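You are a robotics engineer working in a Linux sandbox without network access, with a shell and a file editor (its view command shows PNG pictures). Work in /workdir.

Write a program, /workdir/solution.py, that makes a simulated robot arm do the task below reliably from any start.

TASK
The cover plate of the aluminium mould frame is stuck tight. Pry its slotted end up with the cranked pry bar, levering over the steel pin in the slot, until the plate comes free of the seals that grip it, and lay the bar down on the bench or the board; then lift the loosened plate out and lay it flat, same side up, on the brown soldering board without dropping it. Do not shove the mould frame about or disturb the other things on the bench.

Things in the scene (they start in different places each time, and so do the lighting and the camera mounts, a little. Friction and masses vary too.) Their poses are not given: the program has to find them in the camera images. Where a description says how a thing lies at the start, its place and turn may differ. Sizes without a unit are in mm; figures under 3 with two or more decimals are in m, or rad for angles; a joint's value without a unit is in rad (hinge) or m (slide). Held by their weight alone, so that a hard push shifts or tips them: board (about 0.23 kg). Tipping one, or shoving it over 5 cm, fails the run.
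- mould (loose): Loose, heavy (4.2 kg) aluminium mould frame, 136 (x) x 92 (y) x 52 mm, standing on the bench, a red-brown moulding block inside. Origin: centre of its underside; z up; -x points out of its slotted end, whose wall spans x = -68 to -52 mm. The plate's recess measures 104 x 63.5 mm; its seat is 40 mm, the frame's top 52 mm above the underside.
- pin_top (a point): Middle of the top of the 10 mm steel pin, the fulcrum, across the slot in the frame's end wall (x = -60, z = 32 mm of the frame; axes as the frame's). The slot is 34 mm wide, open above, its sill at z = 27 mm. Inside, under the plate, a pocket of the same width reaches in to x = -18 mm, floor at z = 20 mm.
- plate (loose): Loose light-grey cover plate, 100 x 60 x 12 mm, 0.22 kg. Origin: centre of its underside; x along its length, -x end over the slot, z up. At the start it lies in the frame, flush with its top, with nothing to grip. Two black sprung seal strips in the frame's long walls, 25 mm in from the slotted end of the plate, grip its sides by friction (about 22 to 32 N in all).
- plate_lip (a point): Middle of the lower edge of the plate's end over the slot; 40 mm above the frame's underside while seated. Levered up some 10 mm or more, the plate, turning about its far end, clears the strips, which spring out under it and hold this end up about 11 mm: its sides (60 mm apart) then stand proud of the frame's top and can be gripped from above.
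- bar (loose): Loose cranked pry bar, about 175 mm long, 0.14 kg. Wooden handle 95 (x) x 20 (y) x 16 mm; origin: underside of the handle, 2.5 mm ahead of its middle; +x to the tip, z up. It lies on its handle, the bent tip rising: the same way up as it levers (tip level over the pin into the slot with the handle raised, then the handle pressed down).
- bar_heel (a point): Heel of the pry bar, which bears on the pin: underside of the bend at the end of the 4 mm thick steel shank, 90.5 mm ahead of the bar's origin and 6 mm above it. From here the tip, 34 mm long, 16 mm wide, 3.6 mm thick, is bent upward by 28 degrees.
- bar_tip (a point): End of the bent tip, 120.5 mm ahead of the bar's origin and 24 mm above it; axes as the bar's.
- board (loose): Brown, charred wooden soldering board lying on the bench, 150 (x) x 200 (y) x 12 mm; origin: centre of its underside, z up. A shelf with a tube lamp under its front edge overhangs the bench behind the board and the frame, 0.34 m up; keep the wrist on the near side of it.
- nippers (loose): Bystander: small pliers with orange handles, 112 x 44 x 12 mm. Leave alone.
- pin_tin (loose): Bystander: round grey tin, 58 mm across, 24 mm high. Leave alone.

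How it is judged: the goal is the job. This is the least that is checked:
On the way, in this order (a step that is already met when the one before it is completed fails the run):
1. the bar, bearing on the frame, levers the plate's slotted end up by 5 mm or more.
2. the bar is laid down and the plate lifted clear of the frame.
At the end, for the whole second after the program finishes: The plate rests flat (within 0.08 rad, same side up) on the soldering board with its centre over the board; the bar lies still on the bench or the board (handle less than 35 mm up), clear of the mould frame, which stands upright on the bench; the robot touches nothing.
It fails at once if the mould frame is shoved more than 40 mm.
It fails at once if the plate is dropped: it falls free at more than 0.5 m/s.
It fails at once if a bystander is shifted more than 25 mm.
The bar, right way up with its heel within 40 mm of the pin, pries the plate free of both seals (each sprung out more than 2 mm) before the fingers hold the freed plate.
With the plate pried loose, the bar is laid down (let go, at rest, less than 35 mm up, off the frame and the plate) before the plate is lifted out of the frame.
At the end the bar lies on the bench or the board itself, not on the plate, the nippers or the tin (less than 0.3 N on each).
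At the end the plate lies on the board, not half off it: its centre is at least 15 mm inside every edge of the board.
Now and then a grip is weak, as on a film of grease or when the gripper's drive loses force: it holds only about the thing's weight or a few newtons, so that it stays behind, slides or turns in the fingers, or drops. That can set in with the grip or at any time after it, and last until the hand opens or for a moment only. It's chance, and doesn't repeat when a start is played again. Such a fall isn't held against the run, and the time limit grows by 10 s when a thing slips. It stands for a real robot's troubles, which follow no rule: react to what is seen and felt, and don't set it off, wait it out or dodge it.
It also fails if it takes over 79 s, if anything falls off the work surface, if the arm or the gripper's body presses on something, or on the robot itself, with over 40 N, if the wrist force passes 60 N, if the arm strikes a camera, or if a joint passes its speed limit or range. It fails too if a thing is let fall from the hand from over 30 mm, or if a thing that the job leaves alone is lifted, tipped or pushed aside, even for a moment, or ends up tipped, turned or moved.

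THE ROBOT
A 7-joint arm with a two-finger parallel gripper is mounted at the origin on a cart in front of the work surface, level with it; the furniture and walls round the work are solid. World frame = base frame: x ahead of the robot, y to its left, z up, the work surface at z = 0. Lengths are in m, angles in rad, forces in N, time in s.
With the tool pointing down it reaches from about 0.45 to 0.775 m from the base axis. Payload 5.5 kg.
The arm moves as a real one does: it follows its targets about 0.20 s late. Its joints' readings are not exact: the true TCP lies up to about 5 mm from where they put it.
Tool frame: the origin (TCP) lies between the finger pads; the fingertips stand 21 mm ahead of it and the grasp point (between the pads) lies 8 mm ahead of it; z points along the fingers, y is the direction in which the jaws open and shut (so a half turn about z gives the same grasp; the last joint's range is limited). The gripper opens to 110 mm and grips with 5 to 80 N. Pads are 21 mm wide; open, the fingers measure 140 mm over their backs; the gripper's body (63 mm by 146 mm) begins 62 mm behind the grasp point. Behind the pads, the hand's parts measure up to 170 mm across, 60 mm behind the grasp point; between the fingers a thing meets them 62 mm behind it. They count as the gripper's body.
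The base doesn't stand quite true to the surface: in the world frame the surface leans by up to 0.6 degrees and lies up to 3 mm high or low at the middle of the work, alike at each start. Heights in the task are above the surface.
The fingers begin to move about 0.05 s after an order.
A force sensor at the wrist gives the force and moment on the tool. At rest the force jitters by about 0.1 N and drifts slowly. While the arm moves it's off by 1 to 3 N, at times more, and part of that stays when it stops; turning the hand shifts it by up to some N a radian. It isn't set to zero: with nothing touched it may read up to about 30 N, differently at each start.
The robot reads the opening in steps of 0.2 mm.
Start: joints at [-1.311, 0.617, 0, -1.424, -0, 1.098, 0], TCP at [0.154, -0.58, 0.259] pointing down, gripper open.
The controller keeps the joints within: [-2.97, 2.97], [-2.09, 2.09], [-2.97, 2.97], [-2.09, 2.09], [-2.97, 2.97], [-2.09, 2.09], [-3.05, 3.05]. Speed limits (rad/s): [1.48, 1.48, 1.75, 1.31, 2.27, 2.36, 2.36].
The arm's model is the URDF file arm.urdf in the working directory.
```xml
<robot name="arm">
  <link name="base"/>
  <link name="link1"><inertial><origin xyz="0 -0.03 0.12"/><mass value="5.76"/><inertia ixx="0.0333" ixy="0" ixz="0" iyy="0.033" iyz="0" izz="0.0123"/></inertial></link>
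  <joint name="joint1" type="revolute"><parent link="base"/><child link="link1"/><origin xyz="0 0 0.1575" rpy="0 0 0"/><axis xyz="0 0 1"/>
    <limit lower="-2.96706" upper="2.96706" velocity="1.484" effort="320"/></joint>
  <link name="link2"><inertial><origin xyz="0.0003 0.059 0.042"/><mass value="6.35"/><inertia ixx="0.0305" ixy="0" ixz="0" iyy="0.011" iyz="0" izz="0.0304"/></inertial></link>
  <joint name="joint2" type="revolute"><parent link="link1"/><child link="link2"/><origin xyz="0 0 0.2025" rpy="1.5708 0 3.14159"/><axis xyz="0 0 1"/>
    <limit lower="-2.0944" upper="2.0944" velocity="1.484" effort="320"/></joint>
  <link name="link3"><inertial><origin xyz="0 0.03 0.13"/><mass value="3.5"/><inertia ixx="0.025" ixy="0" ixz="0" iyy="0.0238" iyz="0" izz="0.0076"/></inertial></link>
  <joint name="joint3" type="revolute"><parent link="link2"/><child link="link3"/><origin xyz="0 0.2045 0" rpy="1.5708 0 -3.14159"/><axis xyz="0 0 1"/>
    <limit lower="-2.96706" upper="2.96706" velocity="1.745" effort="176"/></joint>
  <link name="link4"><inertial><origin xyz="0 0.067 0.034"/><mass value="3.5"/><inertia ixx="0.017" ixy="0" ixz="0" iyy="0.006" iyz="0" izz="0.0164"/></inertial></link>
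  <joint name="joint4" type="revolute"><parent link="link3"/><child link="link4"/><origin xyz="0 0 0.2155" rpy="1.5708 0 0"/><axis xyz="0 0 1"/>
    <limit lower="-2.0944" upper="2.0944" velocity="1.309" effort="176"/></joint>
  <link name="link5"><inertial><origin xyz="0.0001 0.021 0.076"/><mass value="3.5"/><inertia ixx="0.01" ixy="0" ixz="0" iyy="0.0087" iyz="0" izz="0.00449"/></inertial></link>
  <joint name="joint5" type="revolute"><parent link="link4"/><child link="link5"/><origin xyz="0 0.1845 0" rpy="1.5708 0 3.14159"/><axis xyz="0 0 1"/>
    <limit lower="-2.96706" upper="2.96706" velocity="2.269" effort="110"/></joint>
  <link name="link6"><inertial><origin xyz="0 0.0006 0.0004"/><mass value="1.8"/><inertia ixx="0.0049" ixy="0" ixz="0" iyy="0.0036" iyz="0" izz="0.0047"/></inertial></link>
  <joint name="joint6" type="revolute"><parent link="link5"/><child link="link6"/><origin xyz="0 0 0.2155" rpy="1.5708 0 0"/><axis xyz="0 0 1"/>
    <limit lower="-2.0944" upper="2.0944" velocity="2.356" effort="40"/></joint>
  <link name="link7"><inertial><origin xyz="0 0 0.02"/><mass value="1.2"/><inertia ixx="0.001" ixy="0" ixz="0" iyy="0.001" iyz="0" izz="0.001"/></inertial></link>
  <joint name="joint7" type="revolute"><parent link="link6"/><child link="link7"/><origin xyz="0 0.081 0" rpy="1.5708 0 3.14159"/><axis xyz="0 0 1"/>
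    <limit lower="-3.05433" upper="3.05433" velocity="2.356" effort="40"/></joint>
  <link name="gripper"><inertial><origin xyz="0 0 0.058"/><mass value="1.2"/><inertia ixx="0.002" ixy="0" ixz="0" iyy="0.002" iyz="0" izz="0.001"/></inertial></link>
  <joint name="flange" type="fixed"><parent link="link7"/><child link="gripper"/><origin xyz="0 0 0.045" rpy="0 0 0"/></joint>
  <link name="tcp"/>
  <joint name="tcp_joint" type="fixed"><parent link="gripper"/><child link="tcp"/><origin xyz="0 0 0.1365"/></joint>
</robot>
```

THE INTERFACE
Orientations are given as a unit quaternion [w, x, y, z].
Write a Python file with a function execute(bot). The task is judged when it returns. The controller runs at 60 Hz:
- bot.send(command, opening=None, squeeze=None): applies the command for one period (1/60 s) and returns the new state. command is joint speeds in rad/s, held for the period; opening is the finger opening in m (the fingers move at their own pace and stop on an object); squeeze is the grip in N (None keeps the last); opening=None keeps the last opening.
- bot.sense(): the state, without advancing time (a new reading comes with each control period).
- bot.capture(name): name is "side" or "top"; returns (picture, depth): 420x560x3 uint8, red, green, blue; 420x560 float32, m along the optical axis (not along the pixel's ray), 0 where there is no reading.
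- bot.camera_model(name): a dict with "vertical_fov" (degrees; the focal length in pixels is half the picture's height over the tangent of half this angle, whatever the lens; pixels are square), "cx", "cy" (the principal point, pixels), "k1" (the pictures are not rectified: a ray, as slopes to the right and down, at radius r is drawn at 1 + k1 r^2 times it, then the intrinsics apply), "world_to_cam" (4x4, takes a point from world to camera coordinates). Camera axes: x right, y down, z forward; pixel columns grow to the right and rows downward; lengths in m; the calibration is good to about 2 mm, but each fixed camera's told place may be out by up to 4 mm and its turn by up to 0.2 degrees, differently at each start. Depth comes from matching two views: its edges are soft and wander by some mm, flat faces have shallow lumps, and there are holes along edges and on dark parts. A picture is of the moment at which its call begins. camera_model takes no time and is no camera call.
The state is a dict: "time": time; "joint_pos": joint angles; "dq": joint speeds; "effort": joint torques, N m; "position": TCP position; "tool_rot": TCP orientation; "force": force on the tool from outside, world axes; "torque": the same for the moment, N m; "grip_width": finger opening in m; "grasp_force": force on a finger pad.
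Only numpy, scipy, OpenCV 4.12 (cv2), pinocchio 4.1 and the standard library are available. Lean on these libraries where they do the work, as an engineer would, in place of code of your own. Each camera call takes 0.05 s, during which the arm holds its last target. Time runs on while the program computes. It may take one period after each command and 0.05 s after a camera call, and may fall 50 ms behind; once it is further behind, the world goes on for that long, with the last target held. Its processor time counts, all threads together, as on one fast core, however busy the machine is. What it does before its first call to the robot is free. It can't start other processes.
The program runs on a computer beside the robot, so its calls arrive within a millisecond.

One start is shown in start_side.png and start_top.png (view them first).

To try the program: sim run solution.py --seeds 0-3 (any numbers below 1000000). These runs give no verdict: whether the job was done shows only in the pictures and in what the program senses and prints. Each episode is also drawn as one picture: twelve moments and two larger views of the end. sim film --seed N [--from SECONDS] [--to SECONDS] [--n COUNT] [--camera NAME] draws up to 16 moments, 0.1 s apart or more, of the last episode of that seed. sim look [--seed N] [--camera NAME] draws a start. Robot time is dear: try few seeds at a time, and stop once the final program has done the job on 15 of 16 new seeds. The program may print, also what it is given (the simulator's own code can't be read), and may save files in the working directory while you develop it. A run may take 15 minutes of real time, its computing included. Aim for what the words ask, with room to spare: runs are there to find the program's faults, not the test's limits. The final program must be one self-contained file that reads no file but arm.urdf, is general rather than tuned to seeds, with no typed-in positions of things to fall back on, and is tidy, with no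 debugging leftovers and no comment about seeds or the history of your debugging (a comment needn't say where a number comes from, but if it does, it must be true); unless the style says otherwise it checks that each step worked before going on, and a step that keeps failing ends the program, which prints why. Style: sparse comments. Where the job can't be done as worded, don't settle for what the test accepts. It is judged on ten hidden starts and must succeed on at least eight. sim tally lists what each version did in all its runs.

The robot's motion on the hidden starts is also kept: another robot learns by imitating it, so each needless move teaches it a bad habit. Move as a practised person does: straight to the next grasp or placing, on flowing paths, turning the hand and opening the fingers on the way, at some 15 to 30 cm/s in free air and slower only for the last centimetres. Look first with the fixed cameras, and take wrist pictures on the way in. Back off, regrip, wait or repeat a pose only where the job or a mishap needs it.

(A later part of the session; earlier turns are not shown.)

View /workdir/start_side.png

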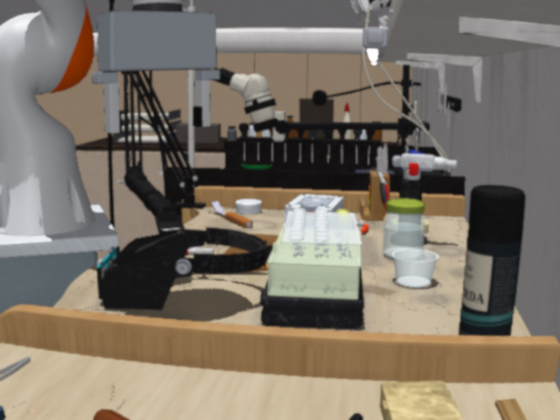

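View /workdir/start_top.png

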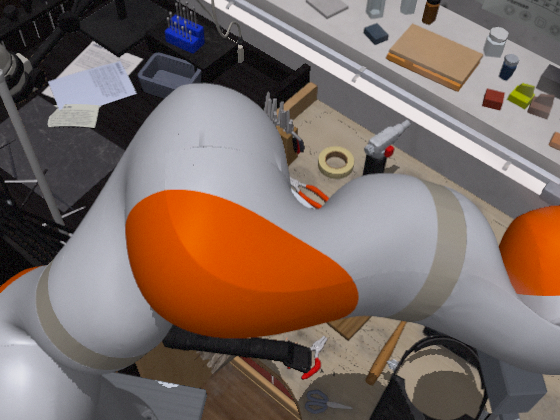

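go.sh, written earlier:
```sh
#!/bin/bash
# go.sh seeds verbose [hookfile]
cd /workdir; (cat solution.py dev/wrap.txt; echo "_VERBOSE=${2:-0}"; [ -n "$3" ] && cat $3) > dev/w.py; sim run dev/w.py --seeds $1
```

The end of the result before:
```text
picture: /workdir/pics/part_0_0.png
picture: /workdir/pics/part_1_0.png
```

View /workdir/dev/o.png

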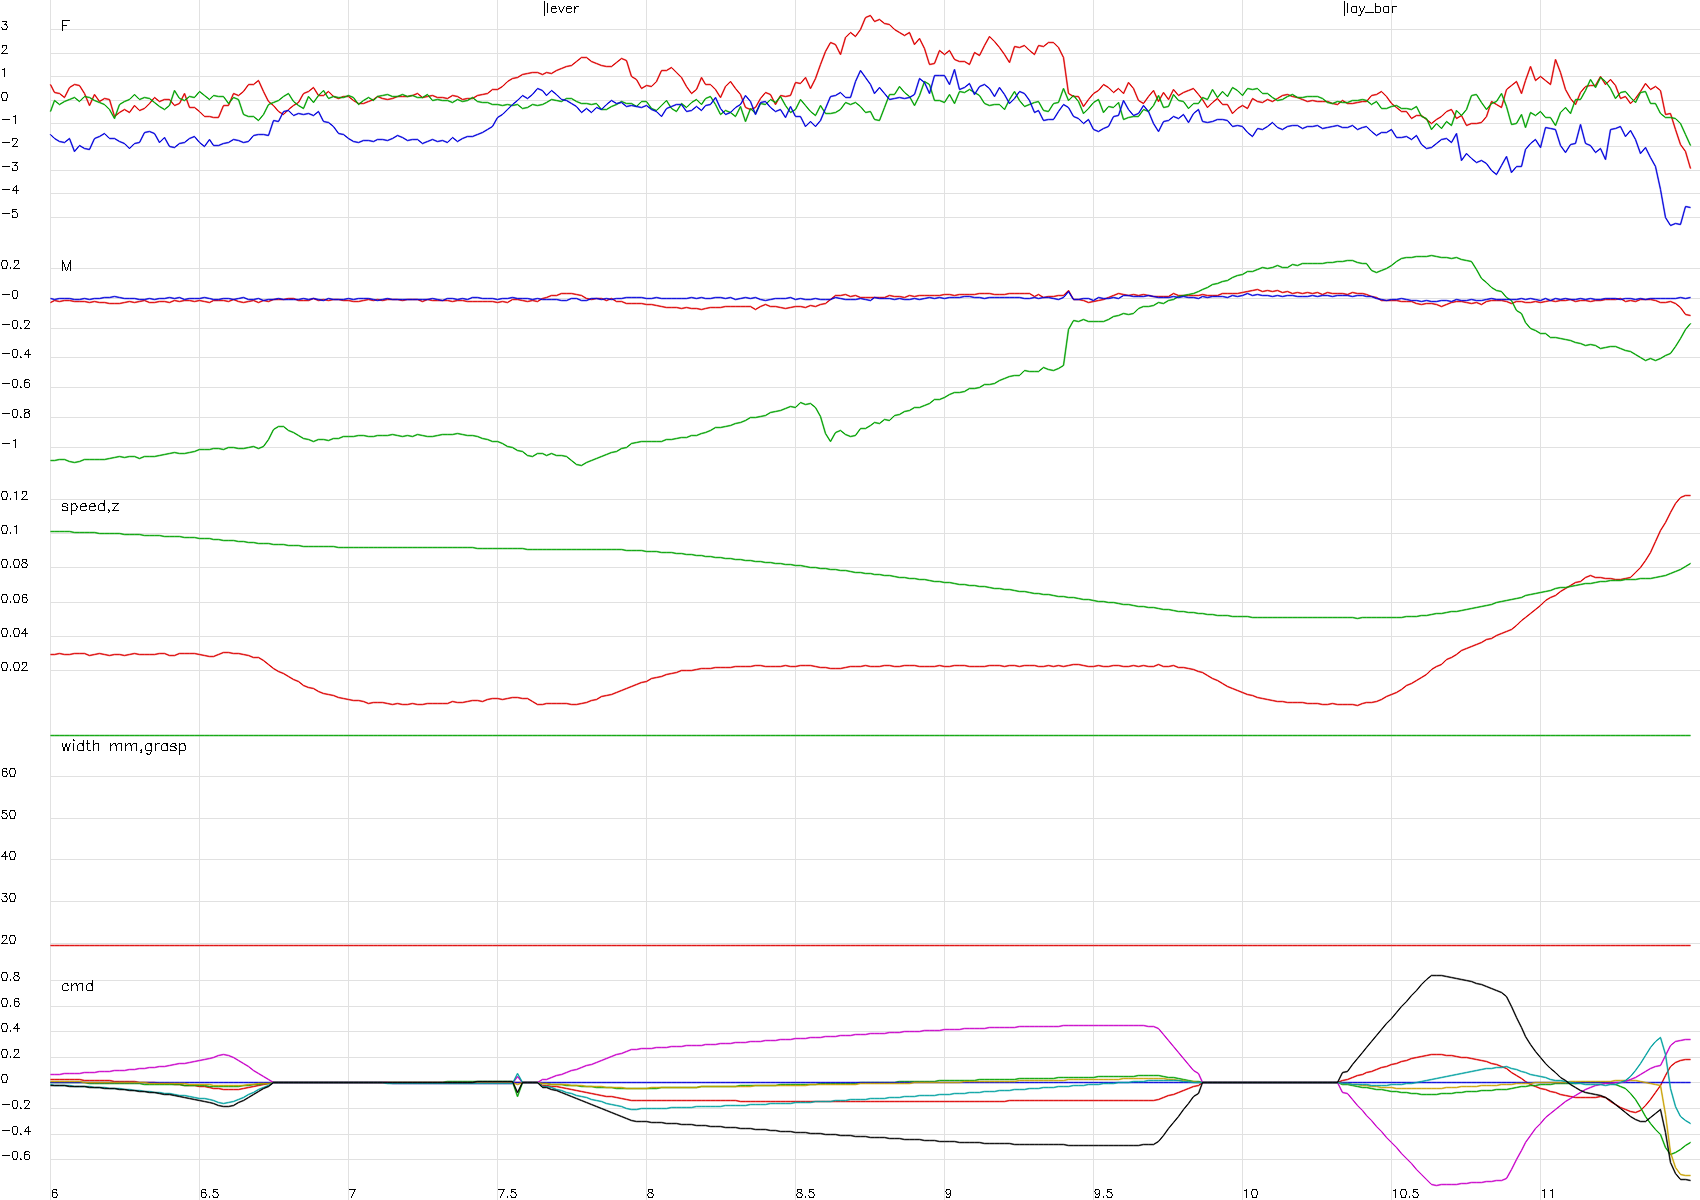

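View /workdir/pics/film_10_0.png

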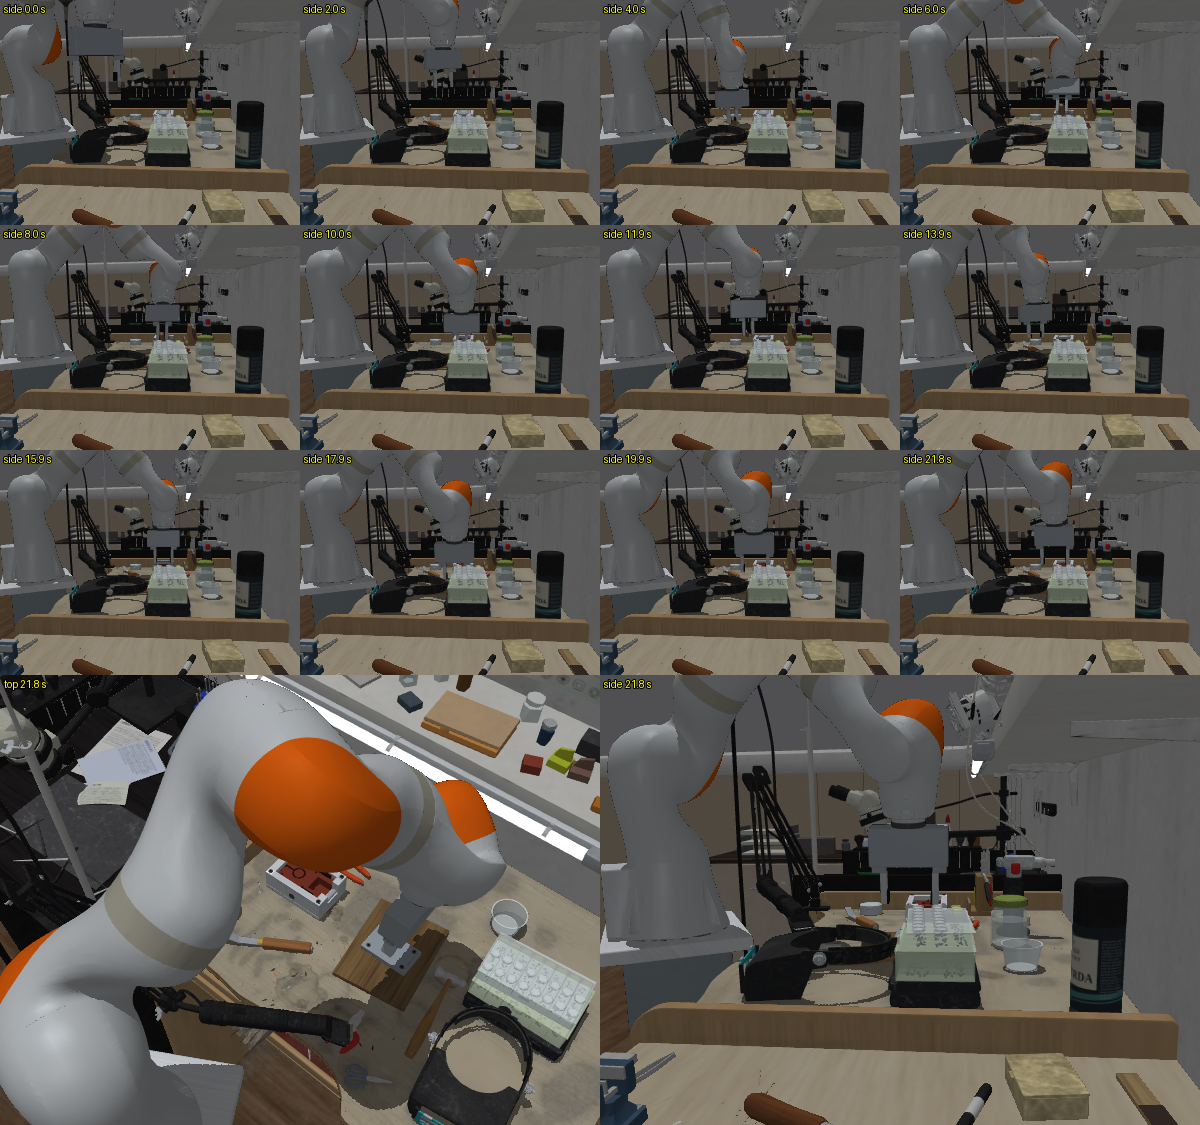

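```bash
cd /workdir; cat > dev/a9.py <<'E'
import sys;sys.path.insert(0,'/workdir')
from solution import *
import pickle
np.set_printoptions(precision=2,suppress=True,linewidth=200)
log,pics,ev=pickle.load(open('dev/r2.pkl','rb'))
fr=pin.SE3([e[3] for e in ev if e[2]=='frame'][0]);R=fr.rotation
m=pin.buildModelFromUrdf('arm.urdf');D=m.createData();fid=m.getFrameId('tcp')
rows=[]
for c,s,st in log:
    q=s['joint_pos'];g=pin.computeGeneralizedGravity(m,D,q).copy();J=pin.computeFrameJacobian(m,D,q,fid,pin.LOCAL_WORLD_ALIGNED)
    w=np.linalg.lstsq(J.T,g-s['effort'],rcond=None)[0]
    T=pin.Quaternion(*s['tool_rot']).matrix()
    rows.append([s['time'],np.degrees(np.arcsin(-(R.T@T)[0,2])),*(w[:3]@R),*(w[3:]@R),*((s['force']-log[0][1]['force'])@R),*((s['torque']-log[0][1]['torque'])@R),s['grasp_force']])
rows=np.array(rows)
for a in [0.07,3.3,*np.arange(6.4,10.6,.2),13.2,15.3,16.2,17.7,18.4,19.5]:print(rows[(rows[:,0]>=a)&(rows[:,0]<a+.15)].mean(0))
print(rows[(rows[:,0]>15.6)&(rows[:,0]<15.9)])
E
python3 dev/a9.py
```

View /workdir/pics/part_0_0.png

```text
[ 0.15 -0.09 -7.03 -0.63 -0.61 -0.28 -2.23  0.5  -0.5   0.48  0.14  0.02  0.03 -0.    0.  ]
[ 3.37  0.   -0.25 -1.88 -3.18  0.41 -0.13  0.02 -0.22  0.1  -0.11  0.01  0.01 -0.01  0.  ]
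[ 6.47 32.81  1.1  -1.41 -2.6   0.03  0.81 -0.14 -0.53  0.16 -1.77 -0.02 -1.02 -0.   69.81]
[ 6.68 31.06  1.34 -1.23 -2.14  0.09  0.65 -0.18  0.15 -0.37 -1.47 -0.02 -0.97 -0.01 69.81]
[ 6.88 29.5  -1.8  -0.81  0.7   0.63 -1.5  -0.22 -0.    0.05 -0.67 -0.01 -0.93 -0.01 69.81]
[ 7.08 29.08 -0.66 -1.04 -1.35  0.32 -0.37 -0.13 -0.2   0.11 -1.67 -0.01 -0.91 -0.01 69.81]
[ 7.28 29.01 -0.41 -0.93 -1.33  0.23 -0.17 -0.1  -0.03  0.1  -1.67 -0.01 -0.91 -0.01 69.81]
[ 7.48 29.   -0.09 -0.85 -0.45  0.2  -0.23 -0.09  0.25 -0.1  -0.91 -0.02 -0.95 -0.   69.81]
[ 7.68 28.99  1.17 -1.5  -0.67  0.25  0.21 -0.17  1.06 -0.04  0.27  0.01 -1.05 -0.01 69.81]
[ 7.88 28.58  4.42 -1.38 -2.44 -0.41  2.24 -0.11  1.33 -0.19 -0.18 -0.01 -1.03 -0.   69.81]
[ 8.08 26.78  3.09 -0.88 -1.66 -0.46  1.64 -0.03  0.73 -0.24 -0.33 -0.06 -0.93 -0.   69.81]
[ 8.28 23.89  0.58 -0.38 -0.31 -0.19  0.16  0.03  0.1  -0.4  -0.16 -0.06 -0.84 -0.   69.81]
[ 8.48 20.74 -0.08 -0.23 -0.22 -0.13 -0.11  0.05  0.2  -0.17 -0.57 -0.06 -0.72 -0.01 69.81]
[ 8.68 17.55  2.61  0.13  1.19 -0.11 -0.02  0.07  2.6  -0.32  0.57  0.01 -0.89 -0.01 69.82]
[ 8.88 14.36  2.14  0.1   0.99 -0.09 -0.05  0.06  2.42  0.36  0.35  0.02 -0.75 -0.01 69.81]
[ 9.08 11.17  1.85  0.12  0.83 -0.08 -0.06  0.07  1.77  0.18  0.69  0.03 -0.6   0.   69.81]
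[ 9.28  7.98  1.52  0.11  0.21 -0.07 -0.1   0.06  1.99 -0.1  -0.18  0.03 -0.49 -0.   69.81]
[ 9.48  4.79 -0.33 -0.09 -0.54 -0.06 -0.24  0.05  0.05 -0.16 -0.89 -0.   -0.15 -0.   69.93]
[ 9.68  1.6  -0.22  0.04 -0.48 -0.06 -0.27  0.05  0.02 -0.38 -0.66  0.02 -0.05  0.01 69.94]
[ 9.88 -1.36 -6.77 -2.16 -3.58  0.16 -4.64  0.31 -0.15  0.09 -0.75  0.03  0.09  0.01 69.94]
[10.08 -2.7  -3.69 -1.49 -2.8   0.18 -2.28  0.18 -0.19  0.28 -1.17  0.05  0.21  0.02 69.94]
[10.28 -2.96 -1.07 -0.95 -1.79  0.22 -0.42  0.06 -0.28  0.04 -1.08  0.04  0.25  0.01 69.94]
[10.48 -2.8  -6.49 -2.59 -4.63  0.18 -4.21  0.29 -0.25 -0.22 -1.37 -0.    0.23 -0.01 69.94]
[13.27  0.   -0.39 -1.03 -0.63  0.24 -0.18  0.02 -0.09 -0.21  0.15 -0.01  0.01 -0.01  0.  ]
[15.38  0.   -0.36 -0.95 -0.1   0.22 -0.14  0.02 -0.29 -0.13  0.09 -0.    0.07 -0.    0.  ]
[16.27  0.   -0.07 -3.07 -5.46  0.69 -0.06  0.02 -0.1  -0.19 -2.23 -0.    0.07 -0.01 30.  ]
[17.77 -6.23 -6.81 -4.68 -9.63  0.56 -2.98  0.49 -0.47  0.39 -2.5   0.01  0.36 -0.01 30.  ]
[18.47 -6.31 -1.18 -0.7   3.57  0.16 -0.37  0.03 -1.04 -0.22  3.82 -0.02  0.04  0.   30.01]
[ 19.57  -6.31  -2.93  -8.72 -13.72   1.9   -1.18   0.23   0.31  -0.32  -1.33  -0.01   0.26  -0.01   0.  ]
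[[15.62  0.   -0.35 -1.03 -0.26  0.23 -0.13  0.02 -0.21 -0.54  0.17 -0.02  0.07 -0.01  0.  ]
 [15.63  0.   -0.35 -1.04 -0.25  0.24 -0.13  0.02 -0.2  -0.43 -0.05 -0.02  0.06 -0.01  0.  ]
 [15.65  0.   -0.36 -0.99 -0.09  0.21 -0.14  0.02 -0.34 -0.19  1.77 -0.05  0.08 -0.    1.2 ]
 [15.67 -0.   -0.51  0.48  4.54  0.07 -0.13  0.01 -0.31  1.69  6.1   0.16  0.12 -0.02  3.18]
 [15.68  0.   -0.64  1.8   8.09 -0.01 -0.1   0.   -0.36  2.62  8.8   0.23  0.15 -0.02  4.51]
 [15.7   0.   -0.61  1.36  8.62  0.19 -0.09  0.   -0.48  3.38 10.41  0.31  0.15 -0.02  5.24]
 [15.72  0.   -0.61  1.62  8.99  0.18 -0.09  0.   -0.42  3.37 10.17  0.33  0.15 -0.03  5.11]
 [15.73  0.   -0.64  1.86  8.65  0.1  -0.09  0.   -0.34  3.08  9.16  0.31  0.14 -0.02  4.59]
 [15.75  0.   -0.62  1.81  7.75  0.05 -0.1   0.   -0.36  2.64  7.9   0.28  0.13 -0.02  4.03]
 [15.77  0.   -0.59  1.61  6.86  0.06 -0.11  0.01 -0.33  2.4   7.13  0.25  0.12 -0.02  3.58]
 [15.78  0.   -0.37  0.02  4.19  0.37 -0.06  0.01 -0.15  1.97  5.89  0.22  0.11 -0.03  3.04]
 [15.8   0.   -0.31 -0.44  2.3   0.41 -0.07  0.01 -0.1   1.31  3.19  0.18  0.09 -0.01  1.69]
 [15.82  0.   -0.14 -3.85 -1.11  0.62 -0.11  0.03 -0.04 -1.24  0.15 -0.08  0.05 -0.01  0.03]
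 [15.83  0.   -0.29 -1.78 -1.85  0.32 -0.13  0.02  0.03 -0.72 -0.29 -0.05  0.06 -0.01  0.  ]
 [15.85  0.   -0.37 -0.95 -0.86  0.19 -0.15  0.02 -0.11 -0.18 -0.12  0.    0.07 -0.01  0.  ]
 [15.87  0.   -0.31 -1.9   0.18  0.94 -0.07  0.05 -0.78  6.22  2.36  1.31  0.29  0.07  2.66]
 [15.88  0.    0.5  -8.23 -4.47  1.64 -0.01  0.02  0.09 -2.78  0.07 -0.15  0.09 -0.01 29.98]]
```

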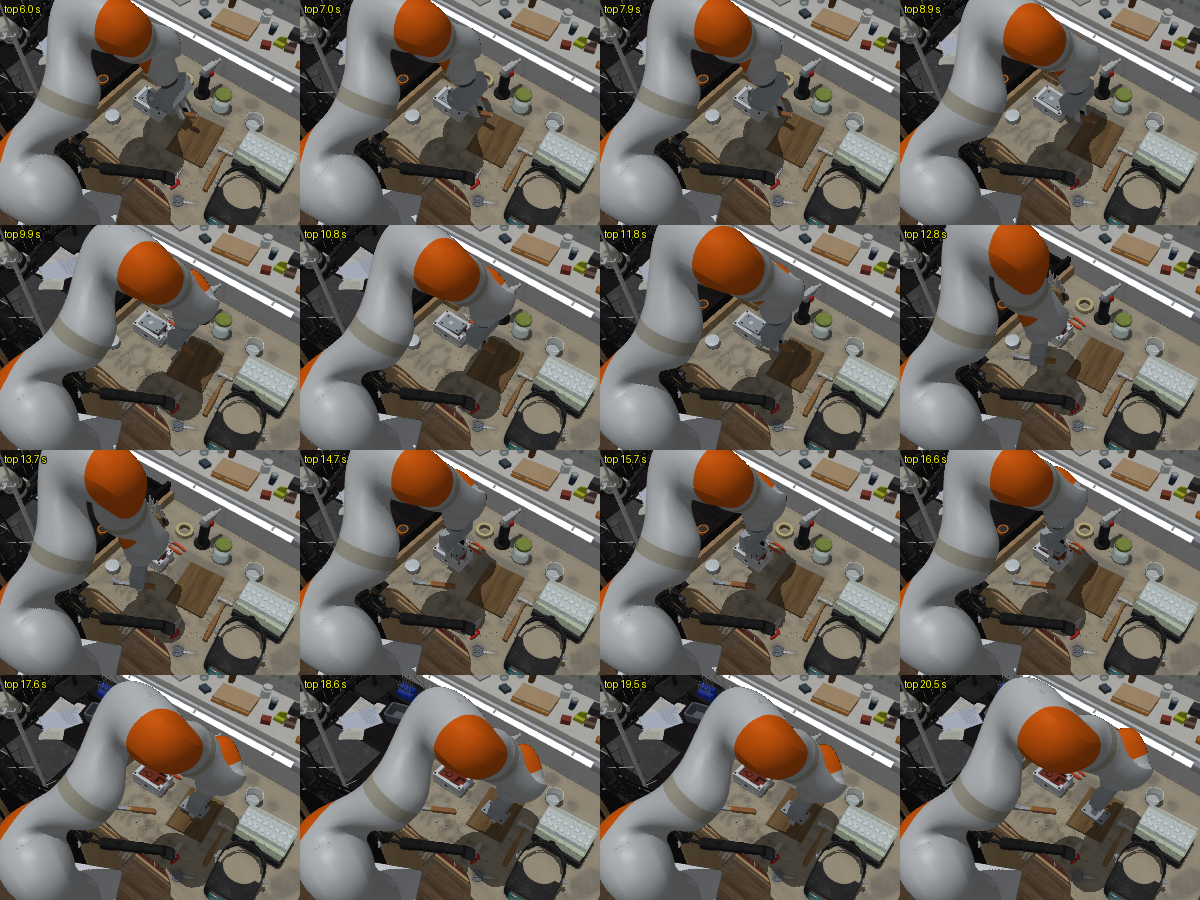

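```bash
cd /workdir; cat > dev/h_pics.txt <<'E'
def _HOOK(B,o,s):
    if not B.log: B.capture('side')
    if B.stage in('insert_bar','lever','lay_bar','take_plate','lay_plate') and len(B.log)%30==0:
        B.capture('top')
        if B.stage=='lever':B.capture('side')
    return o,s
E
dev/go.sh 1 1 dev/h_pics.txt | cut -c1-200; dev/go.sh 2 1 dev/h_pics.txt | cut -c1-200
cat > dev/a10.py <<'E'
import sys;sys.path.insert(0,'/workdir')
from solution import *
import pickle,time
np.set_printoptions(precision=1,suppress=True,linewidth=200)
S=lambda p:"(%.1f %.1f %.1f|%.1f %.1f %.1f)"%(*(p.translation*1e3),*np.degrees(pin.rpy.matrixToRpy(p.rotation)))
for f in sys.argv[1:]:
    log,pics,ev=pickle.load(open(f'dev/r{f}.pkl','rb'));fr=pin.SE3([e[3] for e in ev if e[2]=='frame'][0])
    for s,m,c,d in pics[1:]:
        cam=Camera(m);side=cam.origin[2]<.5;v=View(cam,c,d,fr);o=''
        P=apply(fr.inverse(),(cam.origin+cam.pixel_rays*v.depth[...,None]).reshape(-1,3));k=(abs(P[:,0]+.03)<.015)&(abs(P[:,1])<.022)&(abs(P[:,2]-.06)<.02)
        if not side:
            try:
                t=time.process_time();p=fr.actInv(v.plate());p=p if p.rotation[0,0]>0 else p*turn('z',np.pi);o=S(p)+' %.3f'%(time.process_time()-t)
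            except Trouble:pass
        st=[l[2] for l in log if l[1]['time']<=s['time']]
        print(f,s['time'],st[-1:],'side' if side else 'top',k.sum(),k.sum() and np.percentile(P[k,2],[20,50,80])*1e3-52,o)
E
python3 dev/a10.py 3 4; python3 dev/pl.py 3
```

View /workdir/dev/o.png

```text
seed 1: stopped at 22.03 s: the program stopped with an error, or used up its computing time (22.03 s)
  peaks (forces smoothed over 0.04 s; joint_speed as a share of its limit): {'wrist_N': 7.38, 'joint_speed': 0.63}
  printed:
    Traceback (most recent call last):
      File "/workdir/dev/w.py", line 668, in execute
        _pk.dump((B.log,B.pics,B.ev),open(f"dev/r{k}.pkl","wb"))
        ~~~~~~~~^^^^^^^^^^^^^^^^^^^^^^^^^^^^^^^^^^^^^^^^^^^^^^^^
    OSError: [Errno 27] File too large
    0.00-0.00 find_shelf  
    1.68-1.68 hand [-4.4  1.7 -3.5] -4.4 [ 607.   -36.6 -793.8] 
    1.72-1.72 frame (515.6 -138.6 2.4|-0.4 0.1 69.9) 
    1.72-1.72 board (410.6 -376.0 2.7|-0.4 0.1 64.7) 
    0.00-1.75 survey  
    1.75-1.75 bar (385.1 -215.9 1.9|-0.4 0.3 93.7) True 
    1.75-1.75 choose_grip (12.0 0.0 25.0|180.0 -0.0 0.0) 
    3.70-3.70 hand [ 1.1 -0.4  0.6] -1.2 [ 514.4  105.7 -851. ] 
    1.75-3.73 take_bar  
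    7.38-8.20 touch_down True heel (-58.3 -0.0 31.6|-0.0 29.0 0.0)
    3.73-8.20 insert_bar  
    8.20-11.28 lever  
    11.28-14.28 lay_bar  
    16.08-16.73 touch_down True (-12.0 -0.0 75.0|180.0 0.0 0.0)
    14.28-16.95 take_plate  
    19.48-20.48 touch_down True plate (-0.0 0.1 12.4|0.0 -0.0 5.3)
    16.95-21.98 lay_plate  
seed 1 drawn, picture: /workdir/pics/film_11_1.png
1 run
seed 2: stopped at 23.23 s: the program stopped with an error, or used up its computing time (23.23 s)
  peaks (forces smoothed over 0.04 s; joint_speed as a share of its limit): {'wrist_N': 20.72, 'joint_speed': 0.58}
  printed:
    Traceback (most recent call last):
      File "/workdir/dev/w.py", line 668, in execute
        _pk.dump((B.log,B.pics,B.ev),open(f"dev/r{k}.pkl","wb"))
        ~~~~~~~~^^^^^^^^^^^^^^^^^^^^^^^^^^^^^^^^^^^^^^^^^^^^^^^^
    OSError: [Errno 27] File too large
    0.00-0.00 find_shelf  
    1.68-1.68 hand [ 0.5 -2.7  0.5] -6.7 [ 604.3  -29.3 -796.2] 
    1.72-1.72 frame (506.7 -186.6 8.6|-0.4 -0.4 13.9) 
    1.72-1.72 board (420.1 -385.6 8.8|-0.6 0.1 70.0) 
    0.00-1.75 survey  
    1.75-1.75 bar (383.3 -187.9 7.5|-0.5 0.2 82.1) True 
    1.75-1.75 choose_grip (13.5 0.0 25.7|180.0 4.0 0.0) 
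    3.80-3.80 hand [ 1.9 -0.4  1.1] 1.2 [ 514.6  149.2 -844.4] 
    1.75-3.83 take_bar  
    7.70-8.52 touch_down True heel (-58.3 -0.0 31.5|-0.0 29.0 -0.0)
    3.83-8.52 insert_bar  
    8.52-11.72 lever  
    11.72-15.15 lay_bar  
    17.22-18.23 touch_down True (-12.0 -0.0 73.8|180.0 0.0 -0.0)
    15.15-18.50 take_plate  
    20.88-21.68 touch_down True plate (-0.1 -0.2 13.6|-0.0 -0.0 -56.0)
    18.50-23.18 lay_plate  
seed 2 drawn, picture: /workdir/pics/film_12_2.png
1 run
Traceback (most recent call last):
  File "/workdir/dev/a10.py", line 7, in <module>
    log,pics,ev=pickle.load(open(f'dev/r{f}.pkl','rb'));fr=pin.SE3([e[3] for e in ev if e[2]=='frame'][0])
                ~~~~~~~~~~~^^^^^^^^^^^^^^^^^^^^^^^^^^^^
_pickle.UnpicklingError: pickle data was truncated
Traceback (most recent call last):
  File "/workdir/dev/pl.py", line 3, in <module>
    log,pics,ev=pickle.load(open(f'/workdir/dev/r{sys.argv[1]}.pkl','rb'))
                ~~~~~~~~~~~^^^^^^^^^^^^^^^^^^^^^^^^^^^^^^^^^^^^^^^^^^^^^^^
_pickle.UnpicklingError: pickle data was truncated
```

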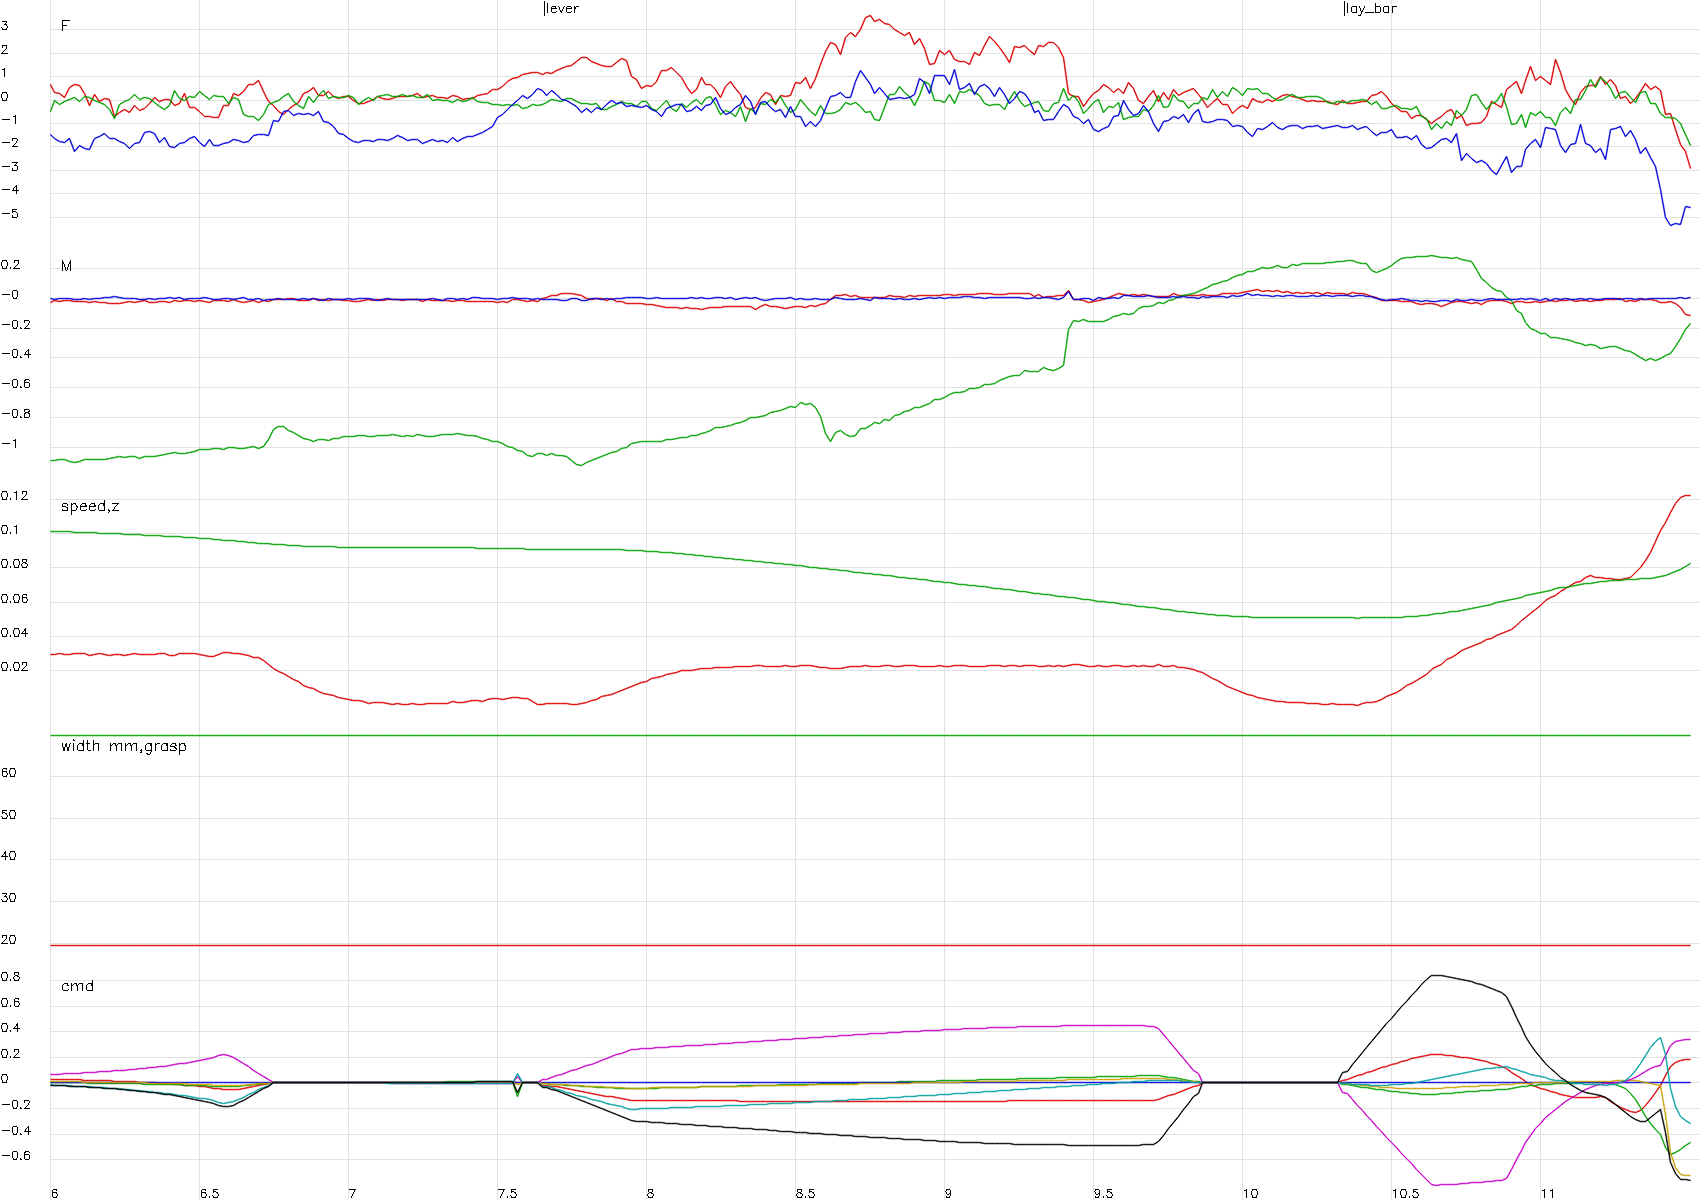

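```bash
cd /workdir; ls -la dev/r3.pkl; python3 - <<'E'
import pickle
for k in (3,4):
    u=pickle._Unpickler(open(f'dev/r{k}.pkl','rb'))
    try:u.load()
    except Exception as e:pass
    log=u.metastack[0][0];pics=[p for p in u.metastack[1] if isinstance(p,tuple) and len(p)==4]
    from solution import *
    s,m,c,d=pics[2];fr=View(Camera(m),c,d).frame()
    print(len(log),len(pics));pickle.dump((log,pics,[(0,0,'frame',fr.homogeneous)]),open(f'dev/r{k}.pkl','wb'))
E
python3 dev/a10.py 3 4; python3 dev/pl.py 3; cp dev/o.png dev/z.png;python3 dev/pl.py 4; python3 -c "
import cv2,numpy as np
cv2.imwrite('dev/o.png',np.vstack([cv2.imread('dev/z.png')[:480],cv2.imread('dev/o.png')]))"
```

View /workdir/dev/o.png

```text
-rw-r--r-- 1 agent agent 67108864 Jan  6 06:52 dev/r3.pkl
1196 40
1259 40
3 0.05 [] side 76 [-2.2 -1.   0.7] 
3 1.6 ['survey'] top 286 [-2.8 -1.8 -0.8] (0.5 -0.9 38.6|-0.1 -0.3 0.2) 0.490
3 3.6167 ['take_bar'] top 0 0 
3 4.2 ['insert_bar'] top 0 0 
3 4.75 ['insert_bar'] top 15 [16.3 22.4 25.4] 
3 5.3 ['insert_bar'] top 232 [-2.1 -0.6  2.7] (-434.5 247.0 168.0|-88.1 -9.1 -90.0) 0.336
3 5.85 ['insert_bar'] top 128 [-1.4 -0.1  9.1] 
3 6.4 ['insert_bar'] top 95 [-1.   2.9 10.8] 
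3 6.95 ['insert_bar'] top 36 [-1.6  5.6 12.7] 
3 7.5 ['insert_bar'] top 36 [ 0.8  7.5 12.6] 
3 8.05 ['insert_bar'] top 22 [ 0.1  8.7 16.1] 
3 8.6 ['lever'] top 21 [-1.1  3.5 13.3] 
3 8.65 ['lever'] side 11 [2.9 3.8 5.5] 
3 9.2 ['lever'] top 118 [-0.8  0.4  7.1] 
3 9.25 ['lever'] side 30 [2.  3.5 5.3] 
3 9.8 ['lever'] top 217 [1.1 2.6 5.9] 
3 9.85 ['lever'] side 31 [0.7 2.7 5.3] 
3 10.4 ['lever'] top 266 [ 4.7  8.1 10.3] (1.7 -0.6 42.8|0.1 6.4 0.6) 0.453
3 10.45 ['lever'] side 75 [-7.3  1.   6. ] 
3 11.0 ['lever'] top 264 [ 9.1 11.1 12.8] (1.1 0.7 46.9|0.3 8.8 0.4) 0.444
3 11.05 ['lever'] side 92 [-8.3 -0.9  5.7] 
3 11.6 ['lay_bar'] top 255 [ 9.4 11.6 13. ] (1.2 0.4 46.2|0.0 8.6 0.2) 0.420
3 12.15 ['lay_bar'] top 271 [5.6 7.6 9. ] (1.7 0.4 43.5|0.4 6.1 -0.1) 0.366
3 12.7 ['lay_bar'] top 254 [5.  7.  8.7] (1.7 0.5 43.6|0.8 6.4 -0.2) 0.332
3 13.25 ['lay_bar'] top 0 0 
3 13.8 ['lay_bar'] top 0 0 
3 14.35 ['take_plate'] top 0 0 
3 14.9 ['take_plate'] top 0 0 
3 15.45 ['take_plate'] top 239 [ 7.6  9.1 11. ] 
3 16.0 ['take_plate'] top 301 [ 6.9  8.2 10.3] 
3 16.55 ['take_plate'] top 294 [ 7.1  9.4 11.6] 
3 17.1 ['lay_plate'] top 280 [ 6.3  8.2 10. ] 
3 17.65 ['lay_plate'] top 240 [23.7 25.2 26. ] 
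3 18.2 ['lay_plate'] top 32 [-11.   -9.1  -1.9] 
3 18.75 ['lay_plate'] top 13 [-11.6 -11.1 -10.3] 
3 19.3 ['lay_plate'] top 21 [-11.5 -10.7 -10.2] 
3 19.85 ['lay_plate'] top 11 [-11.4 -10.9 -10.6] 
3 20.4 ['lay_plate'] top 20 [-11.6 -11.  -10.5] 
3 20.95 ['lay_plate'] top 27 [-11.4 -11.  -10.4] 
4 0.05 [] side 67 [-2.7 -1.   0.8] 
4 1.6 ['survey'] top 280 [-1.8 -1.1 -0.4] (0.5 0.1 39.2|0.2 -0.1 0.0) 0.081
4 3.7167 ['take_bar'] top 50 [-0.7  2.5 13.1] 
4 4.2 ['insert_bar'] top 115 [-2.   0.6 11.6] 
4 4.75 ['insert_bar'] top 140 [ 0.5  2.3 11. ] 
4 5.3 ['insert_bar'] top 0 0 
4 5.85 ['insert_bar'] top 0 0 
4 6.4 ['insert_bar'] top 0 0 
4 6.95 ['insert_bar'] top 0 0 
4 7.5 ['insert_bar'] top 0 0 
4 8.05 ['insert_bar'] top 0 0 
4 8.6 ['lever'] top 0 0 
4 8.65 ['lever'] side 64 [-1.8 -1.3 -1.1] 
4 9.2 ['lever'] top 0 0 
4 9.25 ['lever'] side 60 [-0.6  0.1  0.5] 
4 9.8 ['lever'] top 0 0 
4 9.85 ['lever'] side 69 [1.8 2.9 3.8] 
4 10.4 ['lever'] top 0 0 
4 10.45 ['lever'] side 69 [6.3 7.4 8.2] 
4 11.0 ['lever'] top 0 0 
4 11.05 ['lever'] side 112 [ 0.3  9.3 11.4] 
4 11.6 ['lever'] top 0 0 
4 11.65 ['lever'] side 141 [-0.   6.1 14.3] 
4 12.2 ['lay_bar'] top 0 0 
4 12.75 ['lay_bar'] top 0 0 
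4 13.3 ['lay_bar'] top 0 0 
4 13.85 ['lay_bar'] top 0 0 
4 14.4 ['lay_bar'] top 39 [10.8 15.5 22.5] 
4 14.95 ['lay_bar'] top 14 [-10.6  -6.3  -3.7] 
4 15.5 ['take_plate'] top 57 [10.9 12.  19.7] 
4 16.05 ['take_plate'] top 244 [ 4.8  7.6 14.1] 
4 16.6 ['take_plate'] top 339 [4.2 6.9 7.8] 
4 17.15 ['take_plate'] top 284 [ 7.   8.7 10. ] (-136.2 -2.9 192.6|-63.1 -6.1 -51.6) 0.381
4 17.7 ['take_plate'] top 314 [4.9 6.2 7.7] 
4 18.25 ['take_plate'] top 320 [4.6 7.3 8.4] 
4 18.8 ['lay_plate'] top 324 [ 7.8  9.7 11.1] 
4 19.35 ['lay_plate'] top 84 [-7.8  5.5 20.2] 
4 19.9 ['lay_plate'] top 0 0 
4 20.45 ['lay_plate'] top 7 [-11.5 -11.2 -10.7]
```

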